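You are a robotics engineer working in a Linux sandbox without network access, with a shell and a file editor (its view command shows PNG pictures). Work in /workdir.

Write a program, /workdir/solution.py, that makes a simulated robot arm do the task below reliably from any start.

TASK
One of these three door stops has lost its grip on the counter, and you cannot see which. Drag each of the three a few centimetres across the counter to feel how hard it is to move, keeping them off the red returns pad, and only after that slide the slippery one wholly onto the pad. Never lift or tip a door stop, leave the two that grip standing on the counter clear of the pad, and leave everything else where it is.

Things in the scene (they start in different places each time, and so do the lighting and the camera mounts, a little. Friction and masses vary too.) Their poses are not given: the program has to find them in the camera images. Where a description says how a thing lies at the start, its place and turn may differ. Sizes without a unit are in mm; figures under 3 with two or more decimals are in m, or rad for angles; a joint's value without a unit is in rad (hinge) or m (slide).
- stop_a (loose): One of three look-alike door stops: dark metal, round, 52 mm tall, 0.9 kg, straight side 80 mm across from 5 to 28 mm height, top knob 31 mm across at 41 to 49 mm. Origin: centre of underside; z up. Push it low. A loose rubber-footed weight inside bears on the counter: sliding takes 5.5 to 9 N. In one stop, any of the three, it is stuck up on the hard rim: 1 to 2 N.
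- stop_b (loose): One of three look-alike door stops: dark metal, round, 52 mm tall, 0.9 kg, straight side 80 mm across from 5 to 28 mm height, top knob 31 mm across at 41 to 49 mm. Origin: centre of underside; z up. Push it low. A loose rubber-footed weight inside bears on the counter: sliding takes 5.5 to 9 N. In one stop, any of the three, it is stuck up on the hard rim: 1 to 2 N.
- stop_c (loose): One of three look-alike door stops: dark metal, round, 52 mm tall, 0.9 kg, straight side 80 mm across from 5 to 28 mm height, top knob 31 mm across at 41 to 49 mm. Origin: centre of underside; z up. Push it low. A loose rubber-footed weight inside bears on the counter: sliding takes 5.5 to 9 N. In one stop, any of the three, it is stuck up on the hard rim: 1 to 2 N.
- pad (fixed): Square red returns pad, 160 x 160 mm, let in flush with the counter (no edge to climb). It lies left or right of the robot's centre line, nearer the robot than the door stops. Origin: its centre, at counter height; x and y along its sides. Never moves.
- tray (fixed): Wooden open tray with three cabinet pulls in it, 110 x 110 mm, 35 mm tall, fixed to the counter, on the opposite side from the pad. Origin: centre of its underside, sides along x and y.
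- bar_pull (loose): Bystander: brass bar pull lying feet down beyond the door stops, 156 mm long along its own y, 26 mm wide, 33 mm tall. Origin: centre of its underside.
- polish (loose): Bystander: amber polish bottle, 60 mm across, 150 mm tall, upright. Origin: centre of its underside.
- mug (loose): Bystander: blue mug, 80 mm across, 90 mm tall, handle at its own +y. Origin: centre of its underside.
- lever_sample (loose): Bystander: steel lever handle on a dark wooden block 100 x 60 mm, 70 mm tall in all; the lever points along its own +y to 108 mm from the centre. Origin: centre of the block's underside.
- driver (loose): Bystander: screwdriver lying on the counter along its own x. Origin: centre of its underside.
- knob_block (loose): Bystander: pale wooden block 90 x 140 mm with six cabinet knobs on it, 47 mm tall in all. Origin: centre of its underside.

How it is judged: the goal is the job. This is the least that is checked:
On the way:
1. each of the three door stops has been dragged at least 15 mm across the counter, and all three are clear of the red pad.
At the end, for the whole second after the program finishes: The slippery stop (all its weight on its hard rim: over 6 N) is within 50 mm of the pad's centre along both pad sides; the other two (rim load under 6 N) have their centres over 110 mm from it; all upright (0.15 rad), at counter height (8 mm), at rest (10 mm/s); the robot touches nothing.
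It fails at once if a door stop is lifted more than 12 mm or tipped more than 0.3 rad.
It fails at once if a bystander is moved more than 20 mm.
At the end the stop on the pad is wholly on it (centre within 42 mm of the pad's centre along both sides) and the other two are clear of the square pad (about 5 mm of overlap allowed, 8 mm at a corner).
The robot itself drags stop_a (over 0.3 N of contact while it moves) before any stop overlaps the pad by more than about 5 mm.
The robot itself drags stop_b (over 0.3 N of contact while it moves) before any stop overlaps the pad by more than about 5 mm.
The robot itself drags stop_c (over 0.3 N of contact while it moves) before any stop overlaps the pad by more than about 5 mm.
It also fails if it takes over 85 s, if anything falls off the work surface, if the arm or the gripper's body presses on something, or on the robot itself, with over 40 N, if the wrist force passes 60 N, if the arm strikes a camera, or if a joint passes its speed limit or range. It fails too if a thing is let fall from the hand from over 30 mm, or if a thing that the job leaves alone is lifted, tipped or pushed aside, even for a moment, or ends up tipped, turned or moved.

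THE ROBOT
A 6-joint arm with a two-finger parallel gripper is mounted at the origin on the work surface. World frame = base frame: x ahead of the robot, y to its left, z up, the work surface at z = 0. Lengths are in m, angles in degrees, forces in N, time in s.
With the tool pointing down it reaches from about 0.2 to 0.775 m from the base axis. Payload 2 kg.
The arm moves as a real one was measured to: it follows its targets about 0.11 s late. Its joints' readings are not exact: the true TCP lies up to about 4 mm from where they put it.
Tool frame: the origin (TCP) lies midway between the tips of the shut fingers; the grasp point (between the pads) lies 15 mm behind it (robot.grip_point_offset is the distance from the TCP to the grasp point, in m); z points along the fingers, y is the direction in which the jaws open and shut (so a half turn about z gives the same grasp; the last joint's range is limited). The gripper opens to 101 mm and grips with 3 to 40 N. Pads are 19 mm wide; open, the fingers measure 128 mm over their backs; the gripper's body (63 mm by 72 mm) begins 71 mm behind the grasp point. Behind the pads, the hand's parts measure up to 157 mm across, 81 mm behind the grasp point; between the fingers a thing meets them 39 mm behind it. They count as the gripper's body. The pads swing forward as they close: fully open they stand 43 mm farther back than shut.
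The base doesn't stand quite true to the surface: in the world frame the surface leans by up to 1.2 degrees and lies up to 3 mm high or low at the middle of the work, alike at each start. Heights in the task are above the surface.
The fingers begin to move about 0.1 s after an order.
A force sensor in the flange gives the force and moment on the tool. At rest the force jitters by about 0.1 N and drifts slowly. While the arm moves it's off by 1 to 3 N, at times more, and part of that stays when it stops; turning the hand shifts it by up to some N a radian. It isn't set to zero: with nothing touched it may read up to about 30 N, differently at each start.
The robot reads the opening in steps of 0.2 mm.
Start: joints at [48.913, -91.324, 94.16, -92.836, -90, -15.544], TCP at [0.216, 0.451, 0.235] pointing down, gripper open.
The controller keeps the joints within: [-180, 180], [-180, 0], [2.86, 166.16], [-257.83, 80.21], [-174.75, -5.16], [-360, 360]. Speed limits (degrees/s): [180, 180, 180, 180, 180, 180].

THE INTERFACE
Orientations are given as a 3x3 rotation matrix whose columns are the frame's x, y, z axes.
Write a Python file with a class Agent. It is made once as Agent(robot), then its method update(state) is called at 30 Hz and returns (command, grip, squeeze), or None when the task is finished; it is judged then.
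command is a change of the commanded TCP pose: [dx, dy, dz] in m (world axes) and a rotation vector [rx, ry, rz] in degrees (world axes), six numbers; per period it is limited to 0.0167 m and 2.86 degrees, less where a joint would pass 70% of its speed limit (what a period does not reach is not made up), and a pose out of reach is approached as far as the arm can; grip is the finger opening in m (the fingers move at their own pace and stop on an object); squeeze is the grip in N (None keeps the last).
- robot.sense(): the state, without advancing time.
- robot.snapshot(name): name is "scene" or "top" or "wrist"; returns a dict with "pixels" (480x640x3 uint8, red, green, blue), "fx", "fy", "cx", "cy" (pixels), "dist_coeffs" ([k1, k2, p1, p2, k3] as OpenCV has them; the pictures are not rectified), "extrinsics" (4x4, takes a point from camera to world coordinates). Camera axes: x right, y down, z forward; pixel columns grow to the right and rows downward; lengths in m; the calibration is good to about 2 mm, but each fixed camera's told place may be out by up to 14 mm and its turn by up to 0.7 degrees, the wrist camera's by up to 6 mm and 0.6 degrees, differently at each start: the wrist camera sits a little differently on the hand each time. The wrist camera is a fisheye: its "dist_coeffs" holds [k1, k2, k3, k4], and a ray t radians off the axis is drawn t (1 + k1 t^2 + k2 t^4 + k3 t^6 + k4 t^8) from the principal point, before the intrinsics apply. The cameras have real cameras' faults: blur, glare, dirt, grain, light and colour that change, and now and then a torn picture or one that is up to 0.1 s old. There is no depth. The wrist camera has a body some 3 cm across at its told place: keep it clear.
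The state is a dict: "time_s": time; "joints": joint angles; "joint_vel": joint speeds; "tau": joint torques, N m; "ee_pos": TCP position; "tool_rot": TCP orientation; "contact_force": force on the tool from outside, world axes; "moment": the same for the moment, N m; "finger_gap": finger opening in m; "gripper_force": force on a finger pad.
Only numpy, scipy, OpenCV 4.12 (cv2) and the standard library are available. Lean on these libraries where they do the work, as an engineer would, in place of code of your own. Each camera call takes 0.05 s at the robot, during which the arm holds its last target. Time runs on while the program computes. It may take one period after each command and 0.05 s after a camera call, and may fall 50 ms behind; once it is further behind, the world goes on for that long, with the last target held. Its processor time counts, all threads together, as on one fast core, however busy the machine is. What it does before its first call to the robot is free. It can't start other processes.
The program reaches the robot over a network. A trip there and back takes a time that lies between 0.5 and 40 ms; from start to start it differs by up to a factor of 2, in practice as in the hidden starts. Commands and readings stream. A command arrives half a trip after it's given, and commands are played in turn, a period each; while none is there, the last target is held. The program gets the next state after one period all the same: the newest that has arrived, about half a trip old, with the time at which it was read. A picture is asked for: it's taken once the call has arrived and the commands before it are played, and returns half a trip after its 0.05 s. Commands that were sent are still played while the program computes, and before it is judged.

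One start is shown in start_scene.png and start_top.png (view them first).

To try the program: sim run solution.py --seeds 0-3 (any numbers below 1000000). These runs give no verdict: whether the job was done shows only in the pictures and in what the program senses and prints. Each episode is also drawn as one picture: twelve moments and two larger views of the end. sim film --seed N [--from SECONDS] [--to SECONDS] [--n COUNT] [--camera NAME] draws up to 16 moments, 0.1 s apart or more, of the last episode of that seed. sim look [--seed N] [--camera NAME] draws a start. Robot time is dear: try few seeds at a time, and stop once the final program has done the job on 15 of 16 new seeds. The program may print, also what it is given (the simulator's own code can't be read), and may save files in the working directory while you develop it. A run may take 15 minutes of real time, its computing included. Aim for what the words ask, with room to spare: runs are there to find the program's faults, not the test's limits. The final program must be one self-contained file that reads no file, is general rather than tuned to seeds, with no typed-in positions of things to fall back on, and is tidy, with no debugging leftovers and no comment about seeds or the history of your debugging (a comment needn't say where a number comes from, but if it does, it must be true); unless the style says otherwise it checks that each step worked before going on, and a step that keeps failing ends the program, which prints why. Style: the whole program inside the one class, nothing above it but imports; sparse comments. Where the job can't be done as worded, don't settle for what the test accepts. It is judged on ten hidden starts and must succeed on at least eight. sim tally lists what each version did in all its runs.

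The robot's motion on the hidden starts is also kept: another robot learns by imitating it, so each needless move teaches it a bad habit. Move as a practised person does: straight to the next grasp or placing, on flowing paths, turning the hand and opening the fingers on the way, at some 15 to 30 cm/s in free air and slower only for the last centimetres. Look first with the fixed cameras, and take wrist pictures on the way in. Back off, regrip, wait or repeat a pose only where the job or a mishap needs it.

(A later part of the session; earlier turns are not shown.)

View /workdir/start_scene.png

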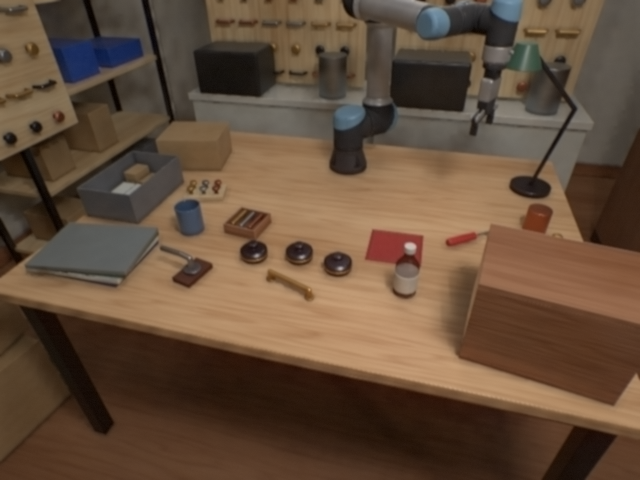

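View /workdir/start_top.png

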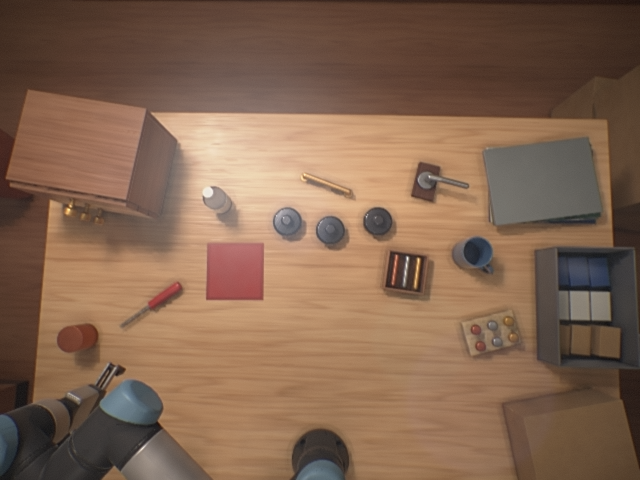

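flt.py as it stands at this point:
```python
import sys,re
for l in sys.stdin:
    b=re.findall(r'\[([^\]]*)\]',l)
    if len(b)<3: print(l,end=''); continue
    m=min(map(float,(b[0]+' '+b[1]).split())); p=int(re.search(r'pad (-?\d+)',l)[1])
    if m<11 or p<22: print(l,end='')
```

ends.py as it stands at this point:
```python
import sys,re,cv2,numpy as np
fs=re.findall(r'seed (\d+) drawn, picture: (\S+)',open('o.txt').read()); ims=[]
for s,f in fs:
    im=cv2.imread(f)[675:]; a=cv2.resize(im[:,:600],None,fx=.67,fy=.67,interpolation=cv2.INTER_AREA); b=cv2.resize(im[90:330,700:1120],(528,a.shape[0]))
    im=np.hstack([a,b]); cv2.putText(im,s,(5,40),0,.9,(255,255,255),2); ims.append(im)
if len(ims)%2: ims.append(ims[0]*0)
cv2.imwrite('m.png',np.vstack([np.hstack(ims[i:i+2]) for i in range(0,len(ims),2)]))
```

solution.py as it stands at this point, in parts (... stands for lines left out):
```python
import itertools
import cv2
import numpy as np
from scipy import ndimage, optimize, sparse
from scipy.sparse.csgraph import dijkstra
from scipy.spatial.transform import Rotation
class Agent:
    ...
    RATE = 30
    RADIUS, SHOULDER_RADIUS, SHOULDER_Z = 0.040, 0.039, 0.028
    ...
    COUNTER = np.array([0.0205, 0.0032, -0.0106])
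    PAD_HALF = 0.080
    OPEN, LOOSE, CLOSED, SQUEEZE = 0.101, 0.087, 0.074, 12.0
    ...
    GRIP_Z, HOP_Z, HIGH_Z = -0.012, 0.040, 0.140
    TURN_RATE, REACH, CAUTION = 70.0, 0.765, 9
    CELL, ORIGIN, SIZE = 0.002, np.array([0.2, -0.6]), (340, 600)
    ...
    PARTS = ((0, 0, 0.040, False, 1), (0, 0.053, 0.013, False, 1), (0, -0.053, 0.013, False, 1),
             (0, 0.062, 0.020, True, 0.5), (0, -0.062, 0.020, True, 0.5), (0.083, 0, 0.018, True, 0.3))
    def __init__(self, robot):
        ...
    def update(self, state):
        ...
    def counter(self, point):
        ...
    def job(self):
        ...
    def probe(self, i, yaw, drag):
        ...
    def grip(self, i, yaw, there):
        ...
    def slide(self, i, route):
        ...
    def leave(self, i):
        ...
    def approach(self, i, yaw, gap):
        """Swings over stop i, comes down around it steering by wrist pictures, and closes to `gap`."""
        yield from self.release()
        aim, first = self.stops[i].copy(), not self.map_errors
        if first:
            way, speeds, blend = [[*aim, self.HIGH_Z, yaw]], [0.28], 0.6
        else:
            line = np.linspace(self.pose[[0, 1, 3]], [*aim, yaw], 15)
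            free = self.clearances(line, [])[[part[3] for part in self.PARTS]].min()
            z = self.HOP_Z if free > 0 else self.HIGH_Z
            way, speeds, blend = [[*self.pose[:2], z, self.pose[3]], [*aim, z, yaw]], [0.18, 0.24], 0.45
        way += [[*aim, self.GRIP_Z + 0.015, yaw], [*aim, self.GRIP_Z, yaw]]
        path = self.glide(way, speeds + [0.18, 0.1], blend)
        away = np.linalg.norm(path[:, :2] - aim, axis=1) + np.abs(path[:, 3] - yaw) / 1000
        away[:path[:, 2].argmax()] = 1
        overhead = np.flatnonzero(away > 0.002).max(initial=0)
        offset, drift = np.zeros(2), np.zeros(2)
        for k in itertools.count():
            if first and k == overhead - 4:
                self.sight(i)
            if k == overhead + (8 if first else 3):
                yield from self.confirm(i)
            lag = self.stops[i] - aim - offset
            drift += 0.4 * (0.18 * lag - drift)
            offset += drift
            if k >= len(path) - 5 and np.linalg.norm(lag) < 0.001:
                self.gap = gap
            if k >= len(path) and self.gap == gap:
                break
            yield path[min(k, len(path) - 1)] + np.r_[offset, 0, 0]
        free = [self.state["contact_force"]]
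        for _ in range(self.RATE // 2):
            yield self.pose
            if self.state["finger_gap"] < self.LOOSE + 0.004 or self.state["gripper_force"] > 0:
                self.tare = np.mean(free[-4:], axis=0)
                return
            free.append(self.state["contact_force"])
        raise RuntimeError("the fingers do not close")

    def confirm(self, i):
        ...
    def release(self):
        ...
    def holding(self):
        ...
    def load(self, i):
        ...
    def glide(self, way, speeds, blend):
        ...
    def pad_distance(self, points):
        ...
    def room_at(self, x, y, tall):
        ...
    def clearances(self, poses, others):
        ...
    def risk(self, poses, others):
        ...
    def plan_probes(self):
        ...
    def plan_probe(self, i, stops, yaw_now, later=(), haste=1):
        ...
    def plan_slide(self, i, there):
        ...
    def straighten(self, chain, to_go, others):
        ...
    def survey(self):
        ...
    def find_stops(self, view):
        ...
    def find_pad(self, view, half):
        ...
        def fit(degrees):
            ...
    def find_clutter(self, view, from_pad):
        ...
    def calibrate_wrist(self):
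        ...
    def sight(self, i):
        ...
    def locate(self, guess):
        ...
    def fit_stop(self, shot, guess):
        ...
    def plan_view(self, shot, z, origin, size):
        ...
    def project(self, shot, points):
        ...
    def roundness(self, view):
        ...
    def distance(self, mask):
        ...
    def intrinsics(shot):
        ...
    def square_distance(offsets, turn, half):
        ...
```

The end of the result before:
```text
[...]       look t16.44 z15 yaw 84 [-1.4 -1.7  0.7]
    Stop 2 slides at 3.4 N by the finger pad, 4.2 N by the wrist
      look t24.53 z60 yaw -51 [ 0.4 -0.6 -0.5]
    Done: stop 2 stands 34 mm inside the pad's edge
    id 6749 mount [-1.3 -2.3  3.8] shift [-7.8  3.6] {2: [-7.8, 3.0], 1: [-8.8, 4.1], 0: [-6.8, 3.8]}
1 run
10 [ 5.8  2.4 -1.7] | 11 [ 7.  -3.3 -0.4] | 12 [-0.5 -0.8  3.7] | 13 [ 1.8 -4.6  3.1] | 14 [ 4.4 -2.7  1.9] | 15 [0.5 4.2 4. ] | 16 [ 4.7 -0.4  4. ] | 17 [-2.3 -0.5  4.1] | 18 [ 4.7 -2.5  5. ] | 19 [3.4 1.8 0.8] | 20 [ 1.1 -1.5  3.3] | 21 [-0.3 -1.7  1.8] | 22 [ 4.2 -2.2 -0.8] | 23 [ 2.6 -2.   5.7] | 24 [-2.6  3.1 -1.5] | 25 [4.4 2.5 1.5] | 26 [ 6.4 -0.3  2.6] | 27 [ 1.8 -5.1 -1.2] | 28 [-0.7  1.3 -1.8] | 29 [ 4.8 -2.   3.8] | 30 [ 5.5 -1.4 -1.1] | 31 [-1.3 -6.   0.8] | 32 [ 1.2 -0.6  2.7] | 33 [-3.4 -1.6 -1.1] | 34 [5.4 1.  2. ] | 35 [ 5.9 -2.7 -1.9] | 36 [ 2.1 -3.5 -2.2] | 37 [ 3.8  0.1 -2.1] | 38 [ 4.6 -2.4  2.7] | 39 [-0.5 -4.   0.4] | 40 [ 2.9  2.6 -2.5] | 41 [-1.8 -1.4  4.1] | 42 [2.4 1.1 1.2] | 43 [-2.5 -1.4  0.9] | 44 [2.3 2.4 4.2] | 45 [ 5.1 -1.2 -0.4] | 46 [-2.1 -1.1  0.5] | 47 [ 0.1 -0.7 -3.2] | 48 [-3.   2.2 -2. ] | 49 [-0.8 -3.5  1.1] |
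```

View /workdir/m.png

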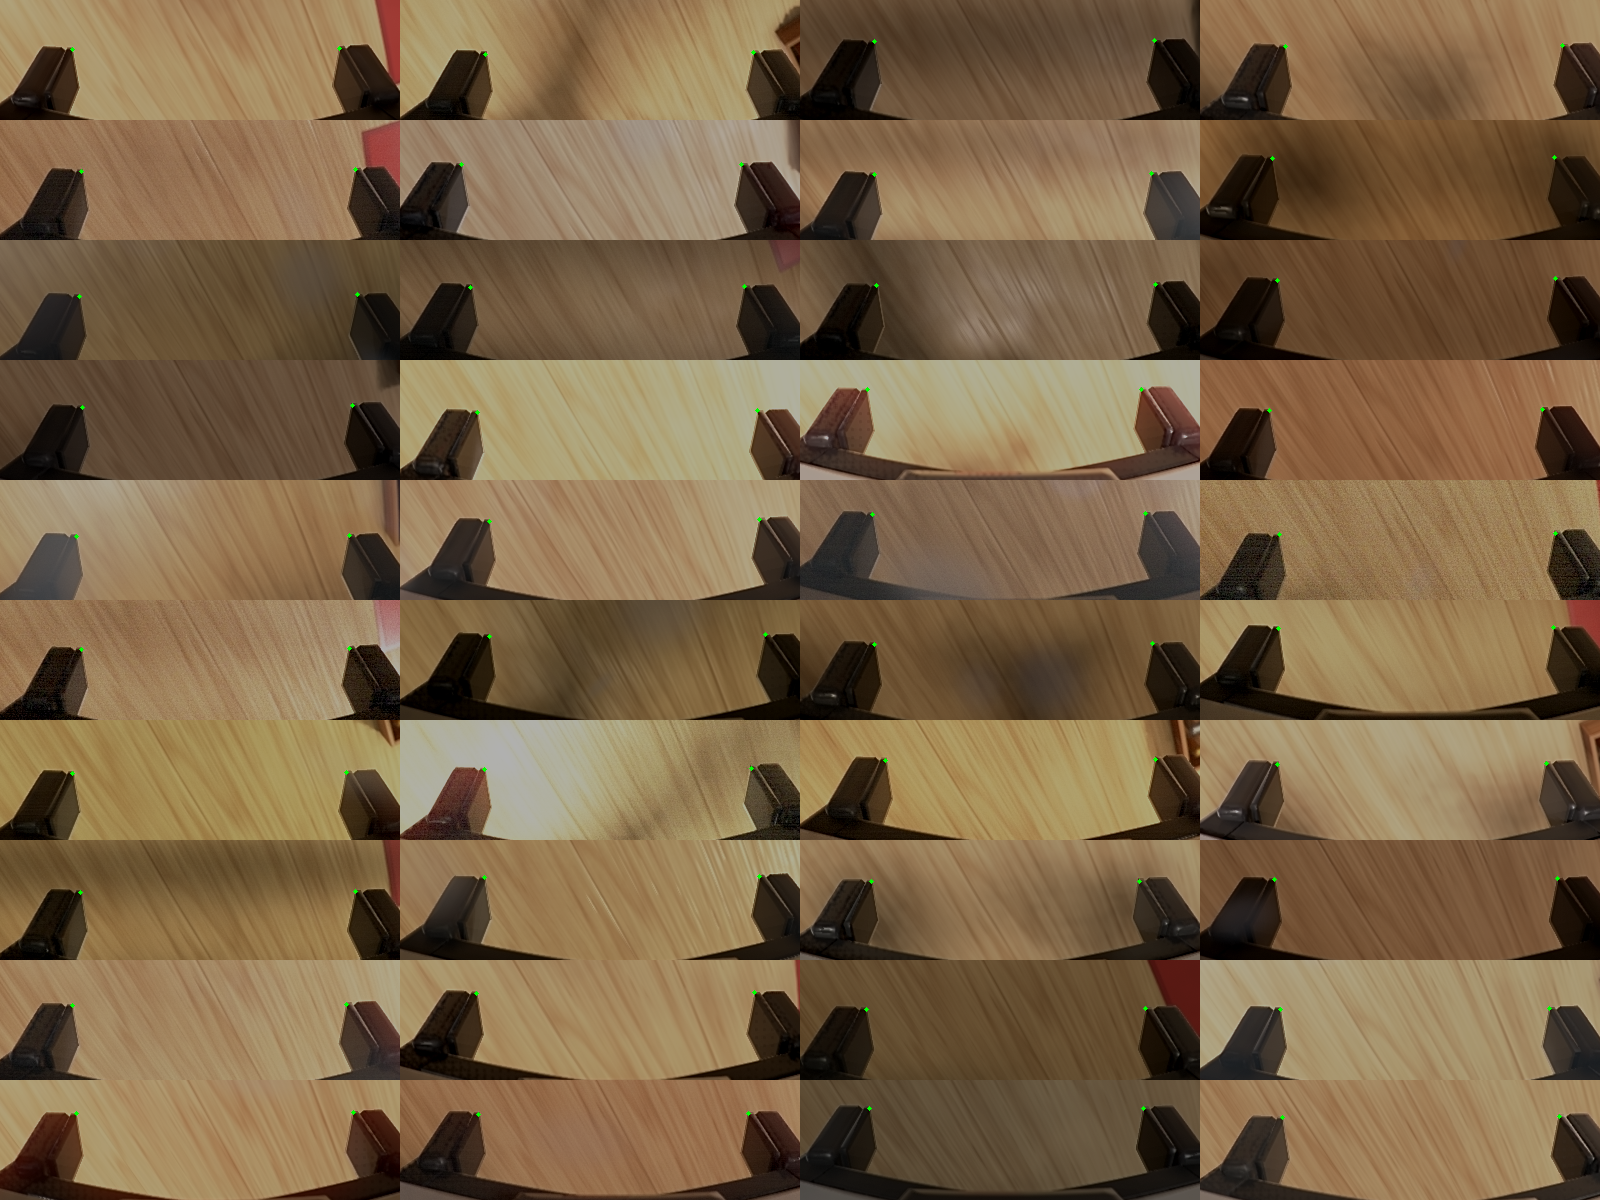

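```bash
cd /workdir; sed -i 's/overhead + (8 if first else 3)/overhead + (6 if first else 3)/' solution.py; awk 'length>120{print FILENAME": "FNR}' solution.py; cat solution.py
```

```text
import itertools

import cv2
import numpy as np
from scipy import ndimage, optimize, sparse
from scipy.sparse.csgraph import dijkstra
from scipy.spatial.transform import Rotation


class Agent:
    """Drags each door stop with a finger to feel its friction, then grips the slippery one and slides it onto the pad.

    A pose is (x, y, height above the counter, yaw) of the TCP, in m and degrees, the tool square to the counter.
    """

    RATE = 30
    RADIUS, SHOULDER_RADIUS, SHOULDER_Z = 0.040, 0.039, 0.028
    # The counter's z in the arm's readings as a x + b y + c, measured by touch.
    COUNTER = np.array([0.0205, 0.0032, -0.0106])
    PAD_HALF = 0.080
    OPEN, LOOSE, CLOSED, SQUEEZE = 0.101, 0.087, 0.074, 12.0
    # TCP heights. On a stop the fingertips stand 20 mm above the TCP, fully open 43 mm.
    GRIP_Z, HOP_Z, HIGH_Z = -0.012, 0.040, 0.140
    TURN_RATE, REACH, CAUTION = 70.0, 0.765, 9
    CELL, ORIGIN, SIZE = 0.002, np.array([0.2, -0.6]), (340, 600)
    # Plan view of the hand and its load as discs: tool x, tool y, radius, meets only tall things, weight.
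    PARTS = ((0, 0, 0.040, False, 1), (0, 0.053, 0.013, False, 1), (0, -0.053, 0.013, False, 1),
             (0, 0.062, 0.020, True, 0.5), (0, -0.062, 0.020, True, 0.5), (0.083, 0, 0.018, True, 0.3))

    def __init__(self, robot):
        self.robot = robot
        self.grid = self.ORIGIN + self.CELL * np.stack(np.indices(self.SIZE), -1)
        self.gap = self.OPEN
        self.shift = np.zeros(2)
        self.map_errors, self.dragged = {}, set()
        self.tare, self.lean = np.zeros(3), np.zeros(3)
        self.pose = None
        self.steps = self.job()

    def update(self, state):
        self.state = state
        if self.pose is None:
            rot = np.asarray(state["tool_rot"])
            self.pose = np.r_[state["ee_pos"], np.degrees(np.arctan2(rot[1, 0], rot[0, 0]))]
            self.pose[2] -= self.counter(self.pose)
        try:
            target = next(self.steps)
        except StopIteration:
            return None
        except RuntimeError as reason:
            print("Stopped:", reason)
            return None
        step = target - self.pose
        step /= max(1, np.linalg.norm(step[:3]) / 0.015, abs(step[3]) / 2.7)
        self.pose = self.pose + step
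        move = step[:3] + [0, 0, self.COUNTER[:2] @ step[:2]]
        lean = 0.1 * (np.degrees([self.COUNTER[1], -self.COUNTER[0], 0]) - self.lean)
        self.lean = self.lean + lean
        turn = Rotation.from_rotvec(self.lean, degrees=True).apply([0, 0, step[3]])
        return np.r_[move, turn + lean], self.gap, self.SQUEEZE

    def counter(self, point):
        return self.COUNTER @ [point[0], point[1], 1]

    # The job

    def job(self):
        self.survey()
        self.calibrate_wrist()
        pulls = np.zeros((3, 2))
        for last, yaw, drag in self.plan_probes():
            pulls[last] = yield from self.probe(last, yaw, drag)
        for retries_left in (2, 1, 0):
            slippery, second, _ = np.argsort(pulls.mean(1))
            lead = pulls[second] - pulls[slippery]
            if lead.min() > 0.3 and lead.mean() > 1:
                break
            if not retries_left:
                raise RuntimeError("the drags do not single out one slippery stop")
            for last in sorted((second, slippery), key=lambda i: i != last):
                pulls[last] = yield from self.probe(last, *self.plan_probe(last, self.stops, self.pose[3])[1:])
        if self.pad_distance(self.stops).min() < self.RADIUS:
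            raise RuntimeError("a stop is not clear of the pad after the drags")
        # The fingers move while the route is worked out.
        self.gap = self.CLOSED if slippery == last else self.OPEN
        yield self.pose
        route = self.plan_slide(slippery, slippery == last)
        yield from self.grip(slippery, route[0, 2], slippery == last)
        yield from self.slide(slippery, route[1:])
        yield from self.leave(slippery)

    def probe(self, i, yaw, drag):
        """Drags stop i with one finger, the jaws loose so as not to load it; gives the force by pad and by wrist."""
        for _ in range(2):
            yield from self.approach(i, yaw, self.LOOSE)
            length, start = np.linalg.norm(drag), self.pose[:2]
            ahead, slack = drag / length, self.LOOSE / 2 - self.RADIUS
            felt, touched = [], []
            for pose in self.glide([self.pose + np.r_[drag + slack * ahead, 0, 0]], [0.05], 0.25):
                yield pose
                force, gone = self.load(i), (self.state["ee_pos"][:2] - start) @ ahead
                if self.state["gripper_force"] > 0.2:
                    touched.append(gone)
                    if gone > touched[0] + 0.008:
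                        # The pad reading is the mean of both fingers. Any downward load adds friction at the rim.
                        felt.append(np.array([2 * self.state["gripper_force"], -force[:2] @ ahead]) - 0.3 * force[2])
            if touched:
                self.dragged.add(i)
                self.stops[i] = self.pose[:2] - slack * ahead
            if len(felt) > 5 and touched[-1] - touched[0] > 0.02:
                pull = np.median(felt, axis=0)
                print(f"Stop {i} slides at {pull[0]:.1f} N by the finger pad, {pull[1]:.1f} N by the wrist")
                return pull
            _, yaw, drag = self.plan_probe(i, self.stops, self.pose[3])
        raise RuntimeError(f"cannot drag stop {i}")

    def grip(self, i, yaw, there):
        for attempt in range(3):
            if attempt or not there:
                yield from self.approach(i, yaw, self.CLOSED)
            for _ in range(self.RATE // 2):
                if self.state["gripper_force"] > 0.6 * self.SQUEEZE and self.holding():
                    return
                yield self.pose
        raise RuntimeError(f"cannot get a grip on stop {i}")

    def slide(self, i, route):
        way, rise = np.insert(route, 2, self.pose[2], axis=1), 0
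        for pose in self.glide(way, [0.16] * len(way), 0.6):
            yield pose + [0, 0, rise, 0]
            # Bearing down by a newton or so keeps the stop on the counter.
            rise = np.clip(rise + 8e-6 * (self.load(i)[2] - 1.5), -0.002, 0.002)
            if not self.holding():
                raise RuntimeError(f"stop {i} slipped out of the fingers")
        self.stops[i] = self.pose[:2]

    def leave(self, i):
        """Lets go, rises, and checks that the stop stands wholly on the pad."""
        yield from self.release()
        yield from self.glide([[*self.pose[:2], self.HOP_Z + 0.02, self.pose[3]]], [0.16], 0.35)
        for _ in range(4):
            seen = self.locate(self.stops[i])
            margin = -1 if seen is None else -self.pad_distance(seen[:2]) - self.RADIUS
            if margin > 0:
                print(f"Done: stop {i} stands {1000 * margin:.0f} mm inside the pad's edge")
                return
            yield self.pose
        raise RuntimeError("cannot confirm that the stop stands wholly on the pad")

    # Moves

    def approach(self, i, yaw, gap):
        """Swings over stop i, comes down around it steering by wrist pictures, and closes to `gap`."""
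        yield from self.release()
        aim, first = self.stops[i].copy(), not self.map_errors
        if first:
            way, speeds, blend = [[*aim, self.HIGH_Z, yaw]], [0.28], 0.6
        else:
            line = np.linspace(self.pose[[0, 1, 3]], [*aim, yaw], 15)
            free = self.clearances(line, [])[[part[3] for part in self.PARTS]].min()
            z = self.HOP_Z if free > 0 else self.HIGH_Z
            way, speeds, blend = [[*self.pose[:2], z, self.pose[3]], [*aim, z, yaw]], [0.18, 0.24], 0.45
        way += [[*aim, self.GRIP_Z + 0.015, yaw], [*aim, self.GRIP_Z, yaw]]
        path = self.glide(way, speeds + [0.18, 0.1], blend)
        away = np.linalg.norm(path[:, :2] - aim, axis=1) + np.abs(path[:, 3] - yaw) / 1000
        away[:path[:, 2].argmax()] = 1
        overhead = np.flatnonzero(away > 0.002).max(initial=0)
        offset, drift = np.zeros(2), np.zeros(2)
        for k in itertools.count():
            if first and k == overhead - 4:
                self.sight(i)
            if k == overhead + (6 if first else 3):
                yield from self.confirm(i)
            lag = self.stops[i] - aim - offset
            drift += 0.4 * (0.18 * lag - drift)
            offset += drift
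            if k >= len(path) - 5 and np.linalg.norm(lag) < 0.001:
                self.gap = gap
            if k >= len(path) and self.gap == gap:
                break
            yield path[min(k, len(path) - 1)] + np.r_[offset, 0, 0]
        free = [self.state["contact_force"]]
        for _ in range(self.RATE // 2):
            yield self.pose
            if self.state["finger_gap"] < self.LOOSE + 0.004 or self.state["gripper_force"] > 0:
                self.tare = np.mean(free[-4:], axis=0)
                return
            free.append(self.state["contact_force"])
        raise RuntimeError("the fingers do not close")

    def confirm(self, i):
        """Goes on as soon as a wrist picture shows stop i where it was expected."""
        for _ in range(8):
            if self.sight(i) < 0.004:
                return
            yield from [self.pose] * 2
        raise RuntimeError(f"cannot make out stop {i} with the wrist camera")

    def release(self):
        self.gap, before = self.OPEN, self.state["finger_gap"]
        for _ in range(self.RATE):
            if self.state["finger_gap"] > min(before + 0.001, 0.098):
                return
            yield self.pose
        raise RuntimeError("the fingers do not open")

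    def holding(self):
        return abs(self.state["finger_gap"] - 2 * self.RADIUS) < 0.004

    def load(self, i):
        force = self.state["contact_force"] - self.tare
        if np.linalg.norm(force[:2]) > 28:
            raise RuntimeError(f"stop {i} is blocked")
        return force

    def glide(self, way, speeds, blend):
        """One pose per period from here through the waypoints, with starts, stops and corners rounded."""
        way = np.vstack([self.pose, way])
        legs = np.diff(way, axis=0)
        lasts = np.maximum(np.linalg.norm(legs[:, :3], axis=1) / speeds, np.abs(legs[:, 3]) / self.TURN_RATE)
        times = np.r_[0, np.cumsum(lasts + 1e-6)]
        window = np.hanning(round(blend * self.RATE) + 2)[1:-1]
        ticks = np.arange(2 - len(window), times[-1] * self.RATE + len(window)) / self.RATE
        return np.column_stack([np.convolve(np.interp(ticks, times, axis), window / window.sum(), "valid")
                                for axis in way.T])

    # Planning

    def pad_distance(self, points):
        return self.square_distance(points - self.shift - self.pad_centre, self.pad_turn, self.PAD_HALF)

    def room_at(self, x, y, tall):
        corner = self.ORIGIN + self.shift
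        cells = [(x - corner[0]) / self.CELL, (y - corner[1]) / self.CELL]
        return ndimage.map_coordinates(self.room[tall], cells, order=0, mode="nearest")

    def clearances(self, poses, others):
        """Free room around each of PARTS at poses (x, y, yaw), with other stops standing at `others`."""
        cos, sin = np.cos(np.radians(poses[..., 2])), np.sin(np.radians(poses[..., 2]))
        rooms = []
        for dx, dy, radius, tall, _ in self.PARTS:
            x, y = poses[..., 0] + dx * cos + dy * sin, poses[..., 1] + dx * sin - dy * cos
            room = self.room_at(x, y, tall)
            for other in () if tall else others:
                room = np.minimum(room, np.hypot(x - other[0], y - other[1]) - self.RADIUS)
            rooms.append(room - radius)
        return np.array(rooms)

    def risk(self, poses, others):
        rooms = np.maximum(self.clearances(poses, others), -0.03)
        stretch = np.exp((np.hypot(poses[..., 0], poses[..., 1]) - self.REACH) / 0.006)
        return np.tensordot([part[4] for part in self.PARTS], np.exp(-rooms / 0.006), 1) + stretch

    def plan_probes(self):
        """The order of the drags, with a yaw and a drag vector for each."""
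        row = np.argsort(self.stops[:, 1])
        plans = []
        for order in (row, row[::-1]):
            stops, yaw, plan = self.stops.copy(), self.pose[3], []
            total = np.linalg.norm(stops[order[0]] - self.pose[:2])
            for n, i in enumerate(order):
                cost, yaw, drag = self.plan_probe(i, stops, yaw, order[n + 1:], 0.5 if n == 0 else 1)
                stops[i] += drag
                total += cost
                plan.append((i, yaw, drag))
            plans.append((total, plan))
        return min(plans, key=lambda entry: entry[0])[1]

    def plan_probe(self, i, stops, yaw_now, later=(), haste=1):
        yaws = yaw_now + np.arange(-180, 180, 10)
        yaws = yaws[np.abs(yaws - 45) < 200]
        turns = np.abs(yaws[:, None] - yaws) / 500
        ahead = np.zeros(len(yaws))
        for j in later[::-1]:
            poses = np.column_stack([np.tile(stops[j], (len(yaws), 1)), yaws])
            ahead = (turns + ahead + self.risk(poses, np.delete(stops, j, 0))).min(1)
        jaw_axes = np.c_[np.sin(np.radians(yaws)), -np.cos(np.radians(yaws))]
        drags = np.array([0.032, -0.032, 0.048, -0.048])[:, None, None] * jaw_axes
        track = stops[i] + np.linspace(0, 1, 4)[:, None, None, None] * drags
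        poses = np.stack(np.broadcast_arrays(track[..., 0], track[..., 1], yaws), -1)
        others = np.delete(stops, i, 0)
        risk = self.risk(poses, others)
        off_pad = self.pad_distance(track) - self.RADIUS
        cost = risk[0] + risk[1:].mean(0) + haste * np.abs(yaws - yaw_now) / 500 + ahead
        cost += 6 * np.linalg.norm(drags, axis=-1) + 0.2 * np.exp(-self.clearances(poses[-1], others)[0] / 0.03)
        # Towards the pad is best, but well short of it.
        cost += 2 * off_pad[-1] + 3 * np.exp(-off_pad[-1] / 0.006)
        cost += 300 * np.maximum(0, off_pad[0].clip(None, 0.01) - off_pad.min(0))
        if i == np.argsort(stops[:, 1])[1]:
            # The middle stop must leave a lane past the tray for its neighbour.
            cost += 10 * np.maximum(0, 0.165 - self.room_at(poses[-1, ..., 0], poses[-1, ..., 1], True))
        d, y = np.unravel_index(cost.argmin(), cost.shape)
        return cost.min(), yaws[y], drags[d, y]

    def plan_slide(self, i, there):
        """Waypoints (x, y, yaw) that take stop i around everything to the middle of the pad."""
        step, goal = 0.01, self.pad_centre + self.shift
        start = self.pose[:2] if there else self.stops[i]
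        others = np.delete(self.stops, i, 0)
        low = np.floor((np.minimum(start, goal) - start - [0.10, 0.08]) / step).astype(int)
        high = np.ceil((np.maximum(start, goal) - start + [0.14, 0.08]) / step).astype(int)
        axes = [start[k] + step * np.arange(low[k], high[k] + 1) for k in (0, 1)]
        yaws = self.pose[3] + np.arange(-135, 136, 15)
        nodes = np.stack(np.meshgrid(*axes, yaws, indexing="ij"), -1)
< truncated lines 305-307 >
...      edges = []
        for move in ((1, 0, 0), (0, 1, 0), (1, 1, 0), (1, -1, 0), (0, 0, 1)):
            a = tuple(slice(max(0, -m), n - max(0, m)) for m, n in zip(move, toll.shape))
            b = tuple(slice(max(0, m), n - max(0, -m)) for m, n in zip(move, toll.shape))
            edges.append((step * np.linalg.norm(move) * (toll[a] + toll[b]) / 2, index[a], index[b]))
        inside = -self.pad_distance(nodes[..., :2]) - self.RADIUS
        ends = inside > 0.006
        end_cost = 2 * np.linalg.norm(nodes[..., :2] - goal, axis=-1) + np.exp(-inside.clip(0) / 0.005) + 0.1 * toll
        edges.append((end_cost[ends], index[ends], np.full(ends.sum(), toll.size)))
        weight, a, b = (np.concatenate([part.ravel() for part in parts]) for parts in zip(*edges))
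        graph = sparse.csr_matrix((weight, (a, b)), shape=(toll.size + 1,) * 2)
        to_go, onward = dijkstra(graph, directed=False, indices=toll.size, return_predecessors=True)
        starts, turn = index[-low[0], -low[1]], np.abs(yaws - self.pose[3])
        choice = turn if there else to_go[starts] + turn / 1500 + 0.05 * toll.ravel()[starts]
        chain = [starts[choice.argmin()]]
        while onward[chain[-1]] != toll.size:
            chain.append(onward[chain[-1]])
        return self.straighten(nodes.reshape(-1, 3)[chain], to_go[chain], others)

    def straighten(self, chain, to_go, others):
        """Replaces runs of lattice steps by straight legs wherever those cost no more."""
        kept = [0]
        while kept[-1] < len(chain) - 1:
            k = kept[-1]
            legs = chain[k + 1:] - chain[k]
            poses = chain[k] + np.linspace(0, 1, 40)[:, None, None] * legs
            lengths = np.hypot(np.linalg.norm(legs[:, :2], axis=1), legs[:, 2] / 1500)
            good = lengths * (1 + self.CAUTION * self.risk(poses, others).mean(0)) <= to_go[k] - to_go[k + 1:]
            kept.append(k + 1 + np.flatnonzero(good).max(initial=0))
        if self.clearances(chain[len(chain) // 4:], others)[:3].min() < -0.004:
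            raise RuntimeError("there is no free way onto the pad")
        return chain[kept]

    # The overhead camera

    def survey(self):
        """Maps the stops, the pad and the clutter, as seen at the height of the stops' shoulders."""
        problem = None
        for _ in range(3):
            shots = [self.robot.snapshot("top") for _ in range(3)]
            a, b, c = (shot["pixels"] for shot in shots)
            shot = dict(shots[0], pixels=np.maximum(np.minimum(a, b), np.minimum(np.maximum(a, b), c)))
            view = self.plan_view(shot, self.SHOULDER_Z, self.ORIGIN, self.SIZE)
            eye = np.asarray(shot["extrinsics"])[:3, 3]
            scale = 1 - self.SHOULDER_Z / eye[2]
            stops = self.find_stops(view)
            match, centre, self.pad_turn = self.find_pad(view, self.PAD_HALF * scale)
            if len(stops) < 3 or match < 0.45:
                problem = "three door stops" if len(stops) < 3 else "the pad"
                continue
            self.mapped, self.stops = np.array(stops), np.array(stops)
            self.pad_centre = eye[:2] + (centre - eye[:2]) / scale
            from_pad = self.square_distance(self.grid - centre, self.pad_turn, self.PAD_HALF * scale)
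            self.room = [self.distance(mask) - self.distance(1 - mask) for mask in self.find_clutter(view, from_pad)]
            return
        raise RuntimeError(f"cannot find {problem} in the top picture")

    def find_stops(self, view):
        ahead = np.abs(self.grid[0, :, 1]) < 0.32
        view, grid = view[:, ahead], self.grid[:, ahead]
        score, found = self.roundness(view), []
        while len(found) < 5 and score.max() > 0.5:
            centre = grid.reshape(-1, 2)[score.argmax()]
            away = np.hypot(*(grid - centre).T).T
            score[away < 0.07] = 0
            red, _, blue = np.median(view[away < 0.035], axis=0)
            found.append((centre, (blue - red) / (blue + red + 1)))
        # The mug is as round as a stop, but bluer.
        usual = np.median([blueness for _, blueness in found[:3]] or [0])
        return [centre for centre, blueness in found if len(found) == 3 or blueness < usual + 0.12][:3]

    def find_pad(self, view, half):
        small = cv2.resize(view, None, fx=0.5, fy=0.5, interpolation=cv2.INTER_AREA)
        red = np.log(small + 12) @ np.float32([1, -1.6, 0.6])
        red -= np.median(red)
        red = np.clip(2 * red / max(0.1, np.percentile(cv2.blur(red, (20, 20)), 99.8)) - 0.5, 0, 1)
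        offsets = 2 * self.CELL * np.stack(np.mgrid[-33:34, -33:34], -1)

        def fit(degrees):
            edge = self.square_distance(offsets, np.radians(degrees), half)
            kernel = np.clip(-edge / 0.004, -1, 1) * np.where(edge > -0.016, 1, 0.3) * (edge < 0.014)
            score = cv2.filter2D(red, -1, np.float32(kernel / kernel[kernel > 0].sum()))
            return score.max(), degrees, np.unravel_index(score.argmax(), score.shape)

        rough = max(map(fit, range(-45, 45, 9)))[1]
        match, degrees, cell = max(map(fit, range(rough - 4, rough + 5, 2)))
        return match, self.ORIGIN + self.CELL * (2 * np.array(cell) + 0.5), np.radians(degrees)

    def find_clutter(self, view, from_pad):
        """Masks of all things other than stops, and of those among them that may be tall."""
        smooth = cv2.GaussianBlur(np.log(view + 50), (0, 0), 1.4)
        slope = np.dstack(np.gradient(smooth, axis=(0, 1)))
        detail = slope - cv2.blur(slope, (21, 21))
        contrast = np.zeros(self.SIZE, np.float32)
        # Edges are weighed against the grain of the wood or the pad, and against plain shadow.
        for region, shade in ((from_pad > 0.009, 0.005), (from_pad < -0.016, 0.003)):
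            floor = 0.002 ** 2 * np.eye(6) + shade ** 2 * np.kron(np.eye(2), np.ones((3, 3)))
            sample, white = detail[region][::1 + region.sum() // 8000], np.eye(6)
            for _ in range(3):
                size = np.linalg.norm(sample @ white, axis=1)
                calm = sample[size <= np.percentile(size, 60)]
                white = np.float32(np.linalg.cholesky(np.linalg.inv(calm.T @ calm / len(calm) + floor)))
            contrast[region] = np.minimum(*(np.linalg.norm(g[region] @ white, axis=1) for g in (slope, detail)))
        from_stop = np.min([np.hypot(*(self.grid - stop).T).T for stop in self.mapped], axis=0)
        edges = (contrast > 6.5) & (from_stop > 0.047)
        # An edge that stays close to a stop is that stop's shadow.
        labels, count = ndimage.label(edges & (from_stop > 0.078), np.ones((3, 3)))
        real = np.bincount(labels[contrast > 9], minlength=count + 1) >= 12
        real[0] = False
        mask = np.uint8(edges & (self.distance(real[labels]) < np.where(from_stop > 0.078, 0.001, 0.02)))
        mask = cv2.morphologyEx(mask, cv2.MORPH_CLOSE, cv2.getStructuringElement(cv2.MORPH_ELLIPSE, (19, 19)))
        tall = np.zeros_like(mask)
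        for outline in cv2.findContours(mask, cv2.RETR_EXTERNAL, cv2.CHAIN_APPROX_SIMPLE)[0]:
            width, length = self.CELL * np.sort(cv2.minAreaRect(outline)[1])
            cv2.drawContours(mask, [outline], 0, 1, -1)
            if width > 0.025 and not (width < 0.065 and length > 0.14):
                cv2.drawContours(tall, [outline], 0, 1, -1)
        mask = np.uint8(ndimage.binary_erosion(mask) & (from_stop > 0.044))
        return mask, tall & mask

    # The wrist camera

    def calibrate_wrist(self):
        """Finds how far the camera sits from its told place, from the outlines of the open fingertips."""
        tool = np.asarray(self.state["tool_rot"])
        half = self.state["finger_gap"] / 2 + 0.0008
        corners = np.array([[-0.009, half, -0.053], [-0.009, half, -0.043], [0.009, half, -0.043],
                            [0.0098, half + 0.012, -0.043], [0.0098, half + 0.012, -0.063]])
        outline = np.vstack([np.linspace(a, b, 14)[2:-2] for a, b in zip(corners, corners[1:])])
        tips = [self.state["ee_pos"] + (outline * [1, side, 1]) @ tool.T for side in (1, -1)]
        for _ in range(4):
            shot = self.robot.snapshot("wrist")
            shade = cv2.GaussianBlur(np.float32(shot["pixels"][..., 0]), (0, 0), 1.2)
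            slope = [cv2.Sobel(shade, -1, 1, 0) / 8, cv2.Sobel(shade, -1, 0, 1) / 8]
            found = []
            for tip in tips:
                pixels = self.project(shot, tip)
                along = np.gradient(pixels.reshape(4, -1, 2), axis=1).reshape(-1, 2)
                normals = along[:, ::-1] * [1, -1] / np.linalg.norm(along, axis=1, keepdims=True)
                normals *= -np.sign(normals[25, 1])
                score = 0
                for pixel, normal in zip(pixels, normals):
                    rise = sum(n * cv2.getRectSubPix(s, (61, 61), tuple(pixel)) for n, s in zip(normal, slope))
                    score = score + rise / (np.abs(rise) + 6) / len(pixels)
                row, col = np.unravel_index(score.argmax(), score.shape)
                peak = ndimage.center_of_mass((score - score.max() + 0.05).clip(0) * (
                    np.hypot(*(np.indices(score.shape) - [[[row]], [[col]]])) < 3))
                found.append(pixels.mean(0) + peak[::-1] - 30)
            fit = optimize.least_squares(
                lambda d: np.ravel([self.project(shot, tip - tool @ d).mean(0) for tip in tips]) - np.ravel(found),
                np.zeros(3), x_scale=0.001)
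            if np.linalg.norm(fit.x) < 0.012 and np.abs(fit.fun).max() < 2.5:
                self.mount_error = fit.x
                return
        raise RuntimeError("cannot see the fingertips in the wrist picture")

    def sight(self, i):
        """Updates stop i from a wrist picture, moves the overhead map to agree, and returns how far off it was."""
        seen = self.locate(self.stops[i])
        if seen is None:
            return np.inf
        error, self.stops[i] = np.linalg.norm(seen[:2] - self.stops[i]), seen[:2]
        if i not in self.dragged:
            self.map_errors[i] = seen[:2] - self.mapped[i]
            self.shift = np.mean(list(self.map_errors.values()), axis=0)
        for j in set(range(3)) - set(self.map_errors):
            self.stops[j] = self.mapped[j] + self.shift
        return error

    def locate(self, guess):
        """Position (x, y, z) of the stop near `guess` in a new wrist picture, or None."""
        shot = self.robot.snapshot("wrist")
        camera = np.array(shot["extrinsics"], float)
        camera[:3, 3] += np.asarray(self.state["tool_rot"]) @ self.mount_error
        return self.fit_stop(dict(shot, extrinsics=camera), guess)

    def fit_stop(self, shot, guess):
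        eye = shot["extrinsics"][:3, 3]
        score = self.roundness(self.plan_view(shot, self.SHOULDER_Z, guess - 0.09, (91, 91)))[22:-22, 22:-22]
        cell = np.array(np.unravel_index(score.argmax(), score.shape))
        centre = np.r_[guess - 0.046 + self.CELL * cell, self.counter(guess) + self.SHOULDER_Z]
        shade = cv2.GaussianBlur(np.float32(shot["pixels"][..., 0]), (0, 0), 1)
        angles = np.linspace(0, 2 * np.pi, 90, endpoint=False)
        out = np.c_[np.cos(angles), np.sin(angles), 0 * angles]
        # The shoulder is the outline only where the camera cannot see the stop's side.
        out = out[out @ (eye - centre) < self.RADIUS + 0.005]
        for reach in (0.010, 0.004):
            rim, steps = centre + self.SHOULDER_RADIUS * out, np.arange(-reach, reach, 0.00025)
            pixels = self.project(shot, rim[:, None] + steps[:, None] * out[:, None]).reshape(len(out), -1, 2)
            profile = cv2.remap(shade, np.float32(pixels), None, cv2.INTER_LINEAR, borderMode=cv2.BORDER_REPLICATE)
            rise = ndimage.gaussian_filter1d(profile, 2, order=1)
            miss = steps[(rise / (ndimage.minimum_filter1d(profile, 17) + 30)).argmax(1)]
            model = np.c_[out[:, :2], np.sum(out * (rim - eye), axis=1) / (eye[2] - rim[:, 2])]
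            change, weight = np.zeros(3), np.ones(len(out))
            for spread in (0.004, 0.002, 0.001, 0.001, 0.0007, 0.0007):
                change = np.linalg.lstsq(model * weight[:, None], miss * weight, rcond=None)[0]
                weight = 1 / (1 + ((model @ change - miss) / spread) ** 2)
            centre = centre + change
        centre[2] -= self.counter(centre) + self.SHOULDER_Z
        good = np.mean(np.abs(model @ change - miss) < 0.001)
        return centre if good > 0.65 and abs(centre[2]) < 0.025 else None

    # Picture geometry

    def plan_view(self, shot, z, origin, size):
        """The picture laid out at height z above the counter; rows run along x and columns along y."""
        plane = np.array([[0, self.CELL, origin[0]], [self.CELL, 0, origin[1]], [0, 0, z], [0, 0, 1]])
        plane[2] += self.COUNTER @ plane[[0, 1, 3]]
        to_camera = (np.linalg.inv(shot["extrinsics"]) @ plane)[:3]
        lens = cv2.fisheye if len(shot["dist_coeffs"]) == 4 else cv2
        maps = lens.initUndistortRectifyMap(*self.intrinsics(shot), np.linalg.inv(to_camera), np.eye(3),
                                            size[::-1], cv2.CV_32FC1)
        return np.float32(cv2.remap(shot["pixels"], *maps, cv2.INTER_LINEAR, borderMode=cv2.BORDER_REPLICATE))

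    def project(self, shot, points):
        camera = np.asarray(shot["extrinsics"])
        local = (points.reshape(-1, 3) - camera[:3, 3]) @ camera[:3, :3]
        return cv2.fisheye.distortPoints((local[:, :2] / local[:, 2:])[None], *self.intrinsics(shot))[0]

    def roundness(self, view):
        """For each cell, how fully a dark disc of a stop's size is centred on it (0 to 1)."""
        gx, gy = np.gradient(cv2.GaussianBlur(np.log(view[..., 0] + 12), (0, 0), 1), self.CELL)
        score, reach = 0, self.RADIUS / self.CELL
        for angle in np.linspace(0, 2 * np.pi, 24, endpoint=False, dtype=np.float32):
            cos, sin = np.cos(angle), np.sin(angle)
            rise = np.maximum(gx * cos + gy * sin - 1.5 * np.abs(gy * cos - gx * sin), 0)
            move = np.float32([[1, 0, -reach * sin], [0, 1, -reach * cos]])
            score = score + cv2.warpAffine(rise / (rise + 12), move, rise.shape[::-1]) / 24
        return score

    def distance(self, mask):
        return self.CELL * cv2.distanceTransform(np.uint8(mask == 0), cv2.DIST_L2, 5).clip(0, 500)

    @staticmethod
    def intrinsics(shot):
        matrix = np.array([[shot["fx"], 0, shot["cx"]], [0, shot["fy"], shot["cy"]], [0, 0, 1]])
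        return matrix, np.array(shot["dist_coeffs"], float)

    @staticmethod
    def square_distance(offsets, turn, half):
        """Signed distance to the outline of a square, from points given relative to its centre."""
        x, y = offsets[..., 0], offsets[..., 1]
        a = np.abs(x * np.cos(turn) + y * np.sin(turn)) - half
        b = np.abs(y * np.cos(turn) - x * np.sin(turn)) - half
        return np.hypot(a.clip(0), b.clip(0)) + np.maximum(a, b).clip(None, 0)
```

```bash
cd /workdir; sed -i 's/np.abs(yaws - 45) < 200/np.abs(yaws - 45) < 145/' solution.py; OMP_NUM_THREADS=1 python3 t2.py "range(80)" | python3 flt.py | cut -c1-100; sim run solution.py --seeds 1000-1007 | tee o.txt | grep -v -E "drawn|printed"; cp o.txt o1.txt; python3 ends.py
```

View /workdir/m.png

```text
3 probe [33.6 25.  58.8 35.9] pad 41 slide [27.7 23.8 18.4  1.6] in 32 [-95, -95, -95, (-95, -95), (
11 probe [30.2 29.  20.8 12. ] pad 125 slide [ 8.  13.5 20.  37.5] in 8 [124, 74, 84, (9, 99), (84, 
17 probe [25.9 41.  34.  43.6] pad 40 slide [22.3 17.9 22.  10.4] in 34 [64, 64, 84, (84, 99), (84, 
21 probe [45.6 33.  27.6 44. ] pad 18 slide [30.  22.7 25.5 34. ] in 33 [64, 64, 84, (84, 84), (84, 
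25 probe [22.5 45.9 50.4 55.1] pad 20 slide [22.  19.3 50.  25.6] in 33 [64, 74, 74, (74, 74), (74, 
46 probe [30.  17.4 47.2  7.6] pad 70 slide [23.5 18.5 30.7  7.6] in 34 [124, 124, 114, (114, 114), 
55 probe [38.3 36.2 42.   8. ] pad 116 slide [23.2 36.2 27.6 14. ] in 33 [44, 44, 44, (29, 29), (44,
60 probe [32.  43.7 36.8 10. ] pad 42 slide [20.5 21.  21.2 36. ] in 34 [104, 114, 114, (-20, -20), 
61 probe [36.1 32.6 22.  23.5] pad 44 slide [18.8 21.9  8.4 30.8] in 32 [114, 144, 144, (219, 264), 
62 probe [38.2 27.  19.2 50.4] pad 20 slide [30.9 19.9 38.8 52. ] in 35 [84, 84, 74, (74, 74), (74, 
seed 1000: ran (17.89 s, 0.08 s of it while the program computed)
  peaks (forces smoothed over 0.04 s; joint_speed as a share of its limit): {'wrist_N': 5.3, 'joint_speed': 0.2}
    Stop 1 slides at 3.2 N by the finger pad, 3.3 N by the wrist
    Stop 2 slides at 5.5 N by the finger pad, 5.8 N by the wrist
    Stop 0 slides at 5.3 N by the finger pad, 5.7 N by the wrist
    Done: stop 1 stands 33 mm inside the pad's edge
seed 1001: ran (15.54 s, 0.11 s of it while the program computed)
  peaks (forces smoothed over 0.04 s; joint_speed as a share of its limit): {'wrist_N': 8.09, 'joint_speed': 0.18}
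    Stop 1 slides at 5.8 N by the finger pad, 6.1 N by the wrist
    Stop 0 slides at 5.5 N by the finger pad, 5.8 N by the wrist
    Stop 2 slides at 3.4 N by the finger pad, 3.7 N by the wrist
    Done: stop 2 stands 36 mm inside the pad's edge
seed 1002: ran (18.19 s, 0.08 s of it while the program computed)
  peaks (forces smoothed over 0.04 s; joint_speed as a share of its limit): {'wrist_N': 6.39, 'joint_speed': 0.28}
    Stop 2 slides at 6.1 N by the finger pad, 6.1 N by the wrist
    Stop 1 slides at 3.4 N by the finger pad, 4.0 N by the wrist
    Stop 0 slides at 6.3 N by the finger pad, 6.4 N by the wrist
    Done: stop 1 stands 33 mm inside the pad's edge
seed 1003: ran (17.21 s, 0.1 s of it while the program computed)
  peaks (forces smoothed over 0.04 s; joint_speed as a share of its limit): {'wrist_N': 7.84, 'joint_speed': 0.28}
    Stop 0 slides at 5.4 N by the finger pad, 5.2 N by the wrist
    Stop 1 slides at 5.2 N by the finger pad, 5.7 N by the wrist
    Stop 2 slides at 3.2 N by the finger pad, 3.3 N by the wrist
    Done: stop 2 stands 39 mm inside the pad's edge
seed 1004: ran (17.82 s, 0.07 s of it while the program computed)
  peaks (forces smoothed over 0.04 s; joint_speed as a share of its limit): {'wrist_N': 7.12, 'joint_speed': 0.19}
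    Stop 1 slides at 6.0 N by the finger pad, 6.5 N by the wrist
    Stop 2 slides at 3.5 N by the finger pad, 3.5 N by the wrist
    Stop 0 slides at 6.2 N by the finger pad, 6.0 N by the wrist
    Done: stop 2 stands 35 mm inside the pad's edge
seed 1005: ran (18.52 s, 0.12 s of it while the program computed)
  peaks (forces smoothed over 0.04 s; joint_speed as a share of its limit): {'wrist_N': 6.64, 'joint_speed': 0.37}
    Stop 2 slides at 6.0 N by the finger pad, 6.6 N by the wrist
    Stop 0 slides at 3.4 N by the finger pad, 3.4 N by the wrist
    Stop 1 slides at 5.6 N by the finger pad, 5.7 N by the wrist
    Done: stop 0 stands 33 mm inside the pad's edge
seed 1006: ran (18.31 s, 0.08 s of it while the program computed)
  peaks (forces smoothed over 0.04 s; joint_speed as a share of its limit): {'wrist_N': 6.96, 'joint_speed': 0.31}
    Stop 1 slides at 5.7 N by the finger pad, 5.8 N by the wrist
    Stop 0 slides at 3.0 N by the finger pad, 3.3 N by the wrist
    Stop 2 slides at 5.6 N by the finger pad, 5.3 N by the wrist
    Done: stop 0 stands 36 mm inside the pad's edge
seed 1007: ran (19.6 s, 0.09 s of it while the program computed)
  peaks (forces smoothed over 0.04 s; joint_speed as a share of its limit): {'wrist_N': 8.94, 'joint_speed': 0.34}
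    Stop 1 slides at 4.2 N by the finger pad, 4.4 N by the wrist
    Stop 0 slides at 6.7 N by the finger pad, 6.8 N by the wrist
    Stop 2 slides at 7.1 N by the finger pad, 7.6 N by the wrist
    Done: stop 1 stands 34 mm inside the pad's edge
8 run
```

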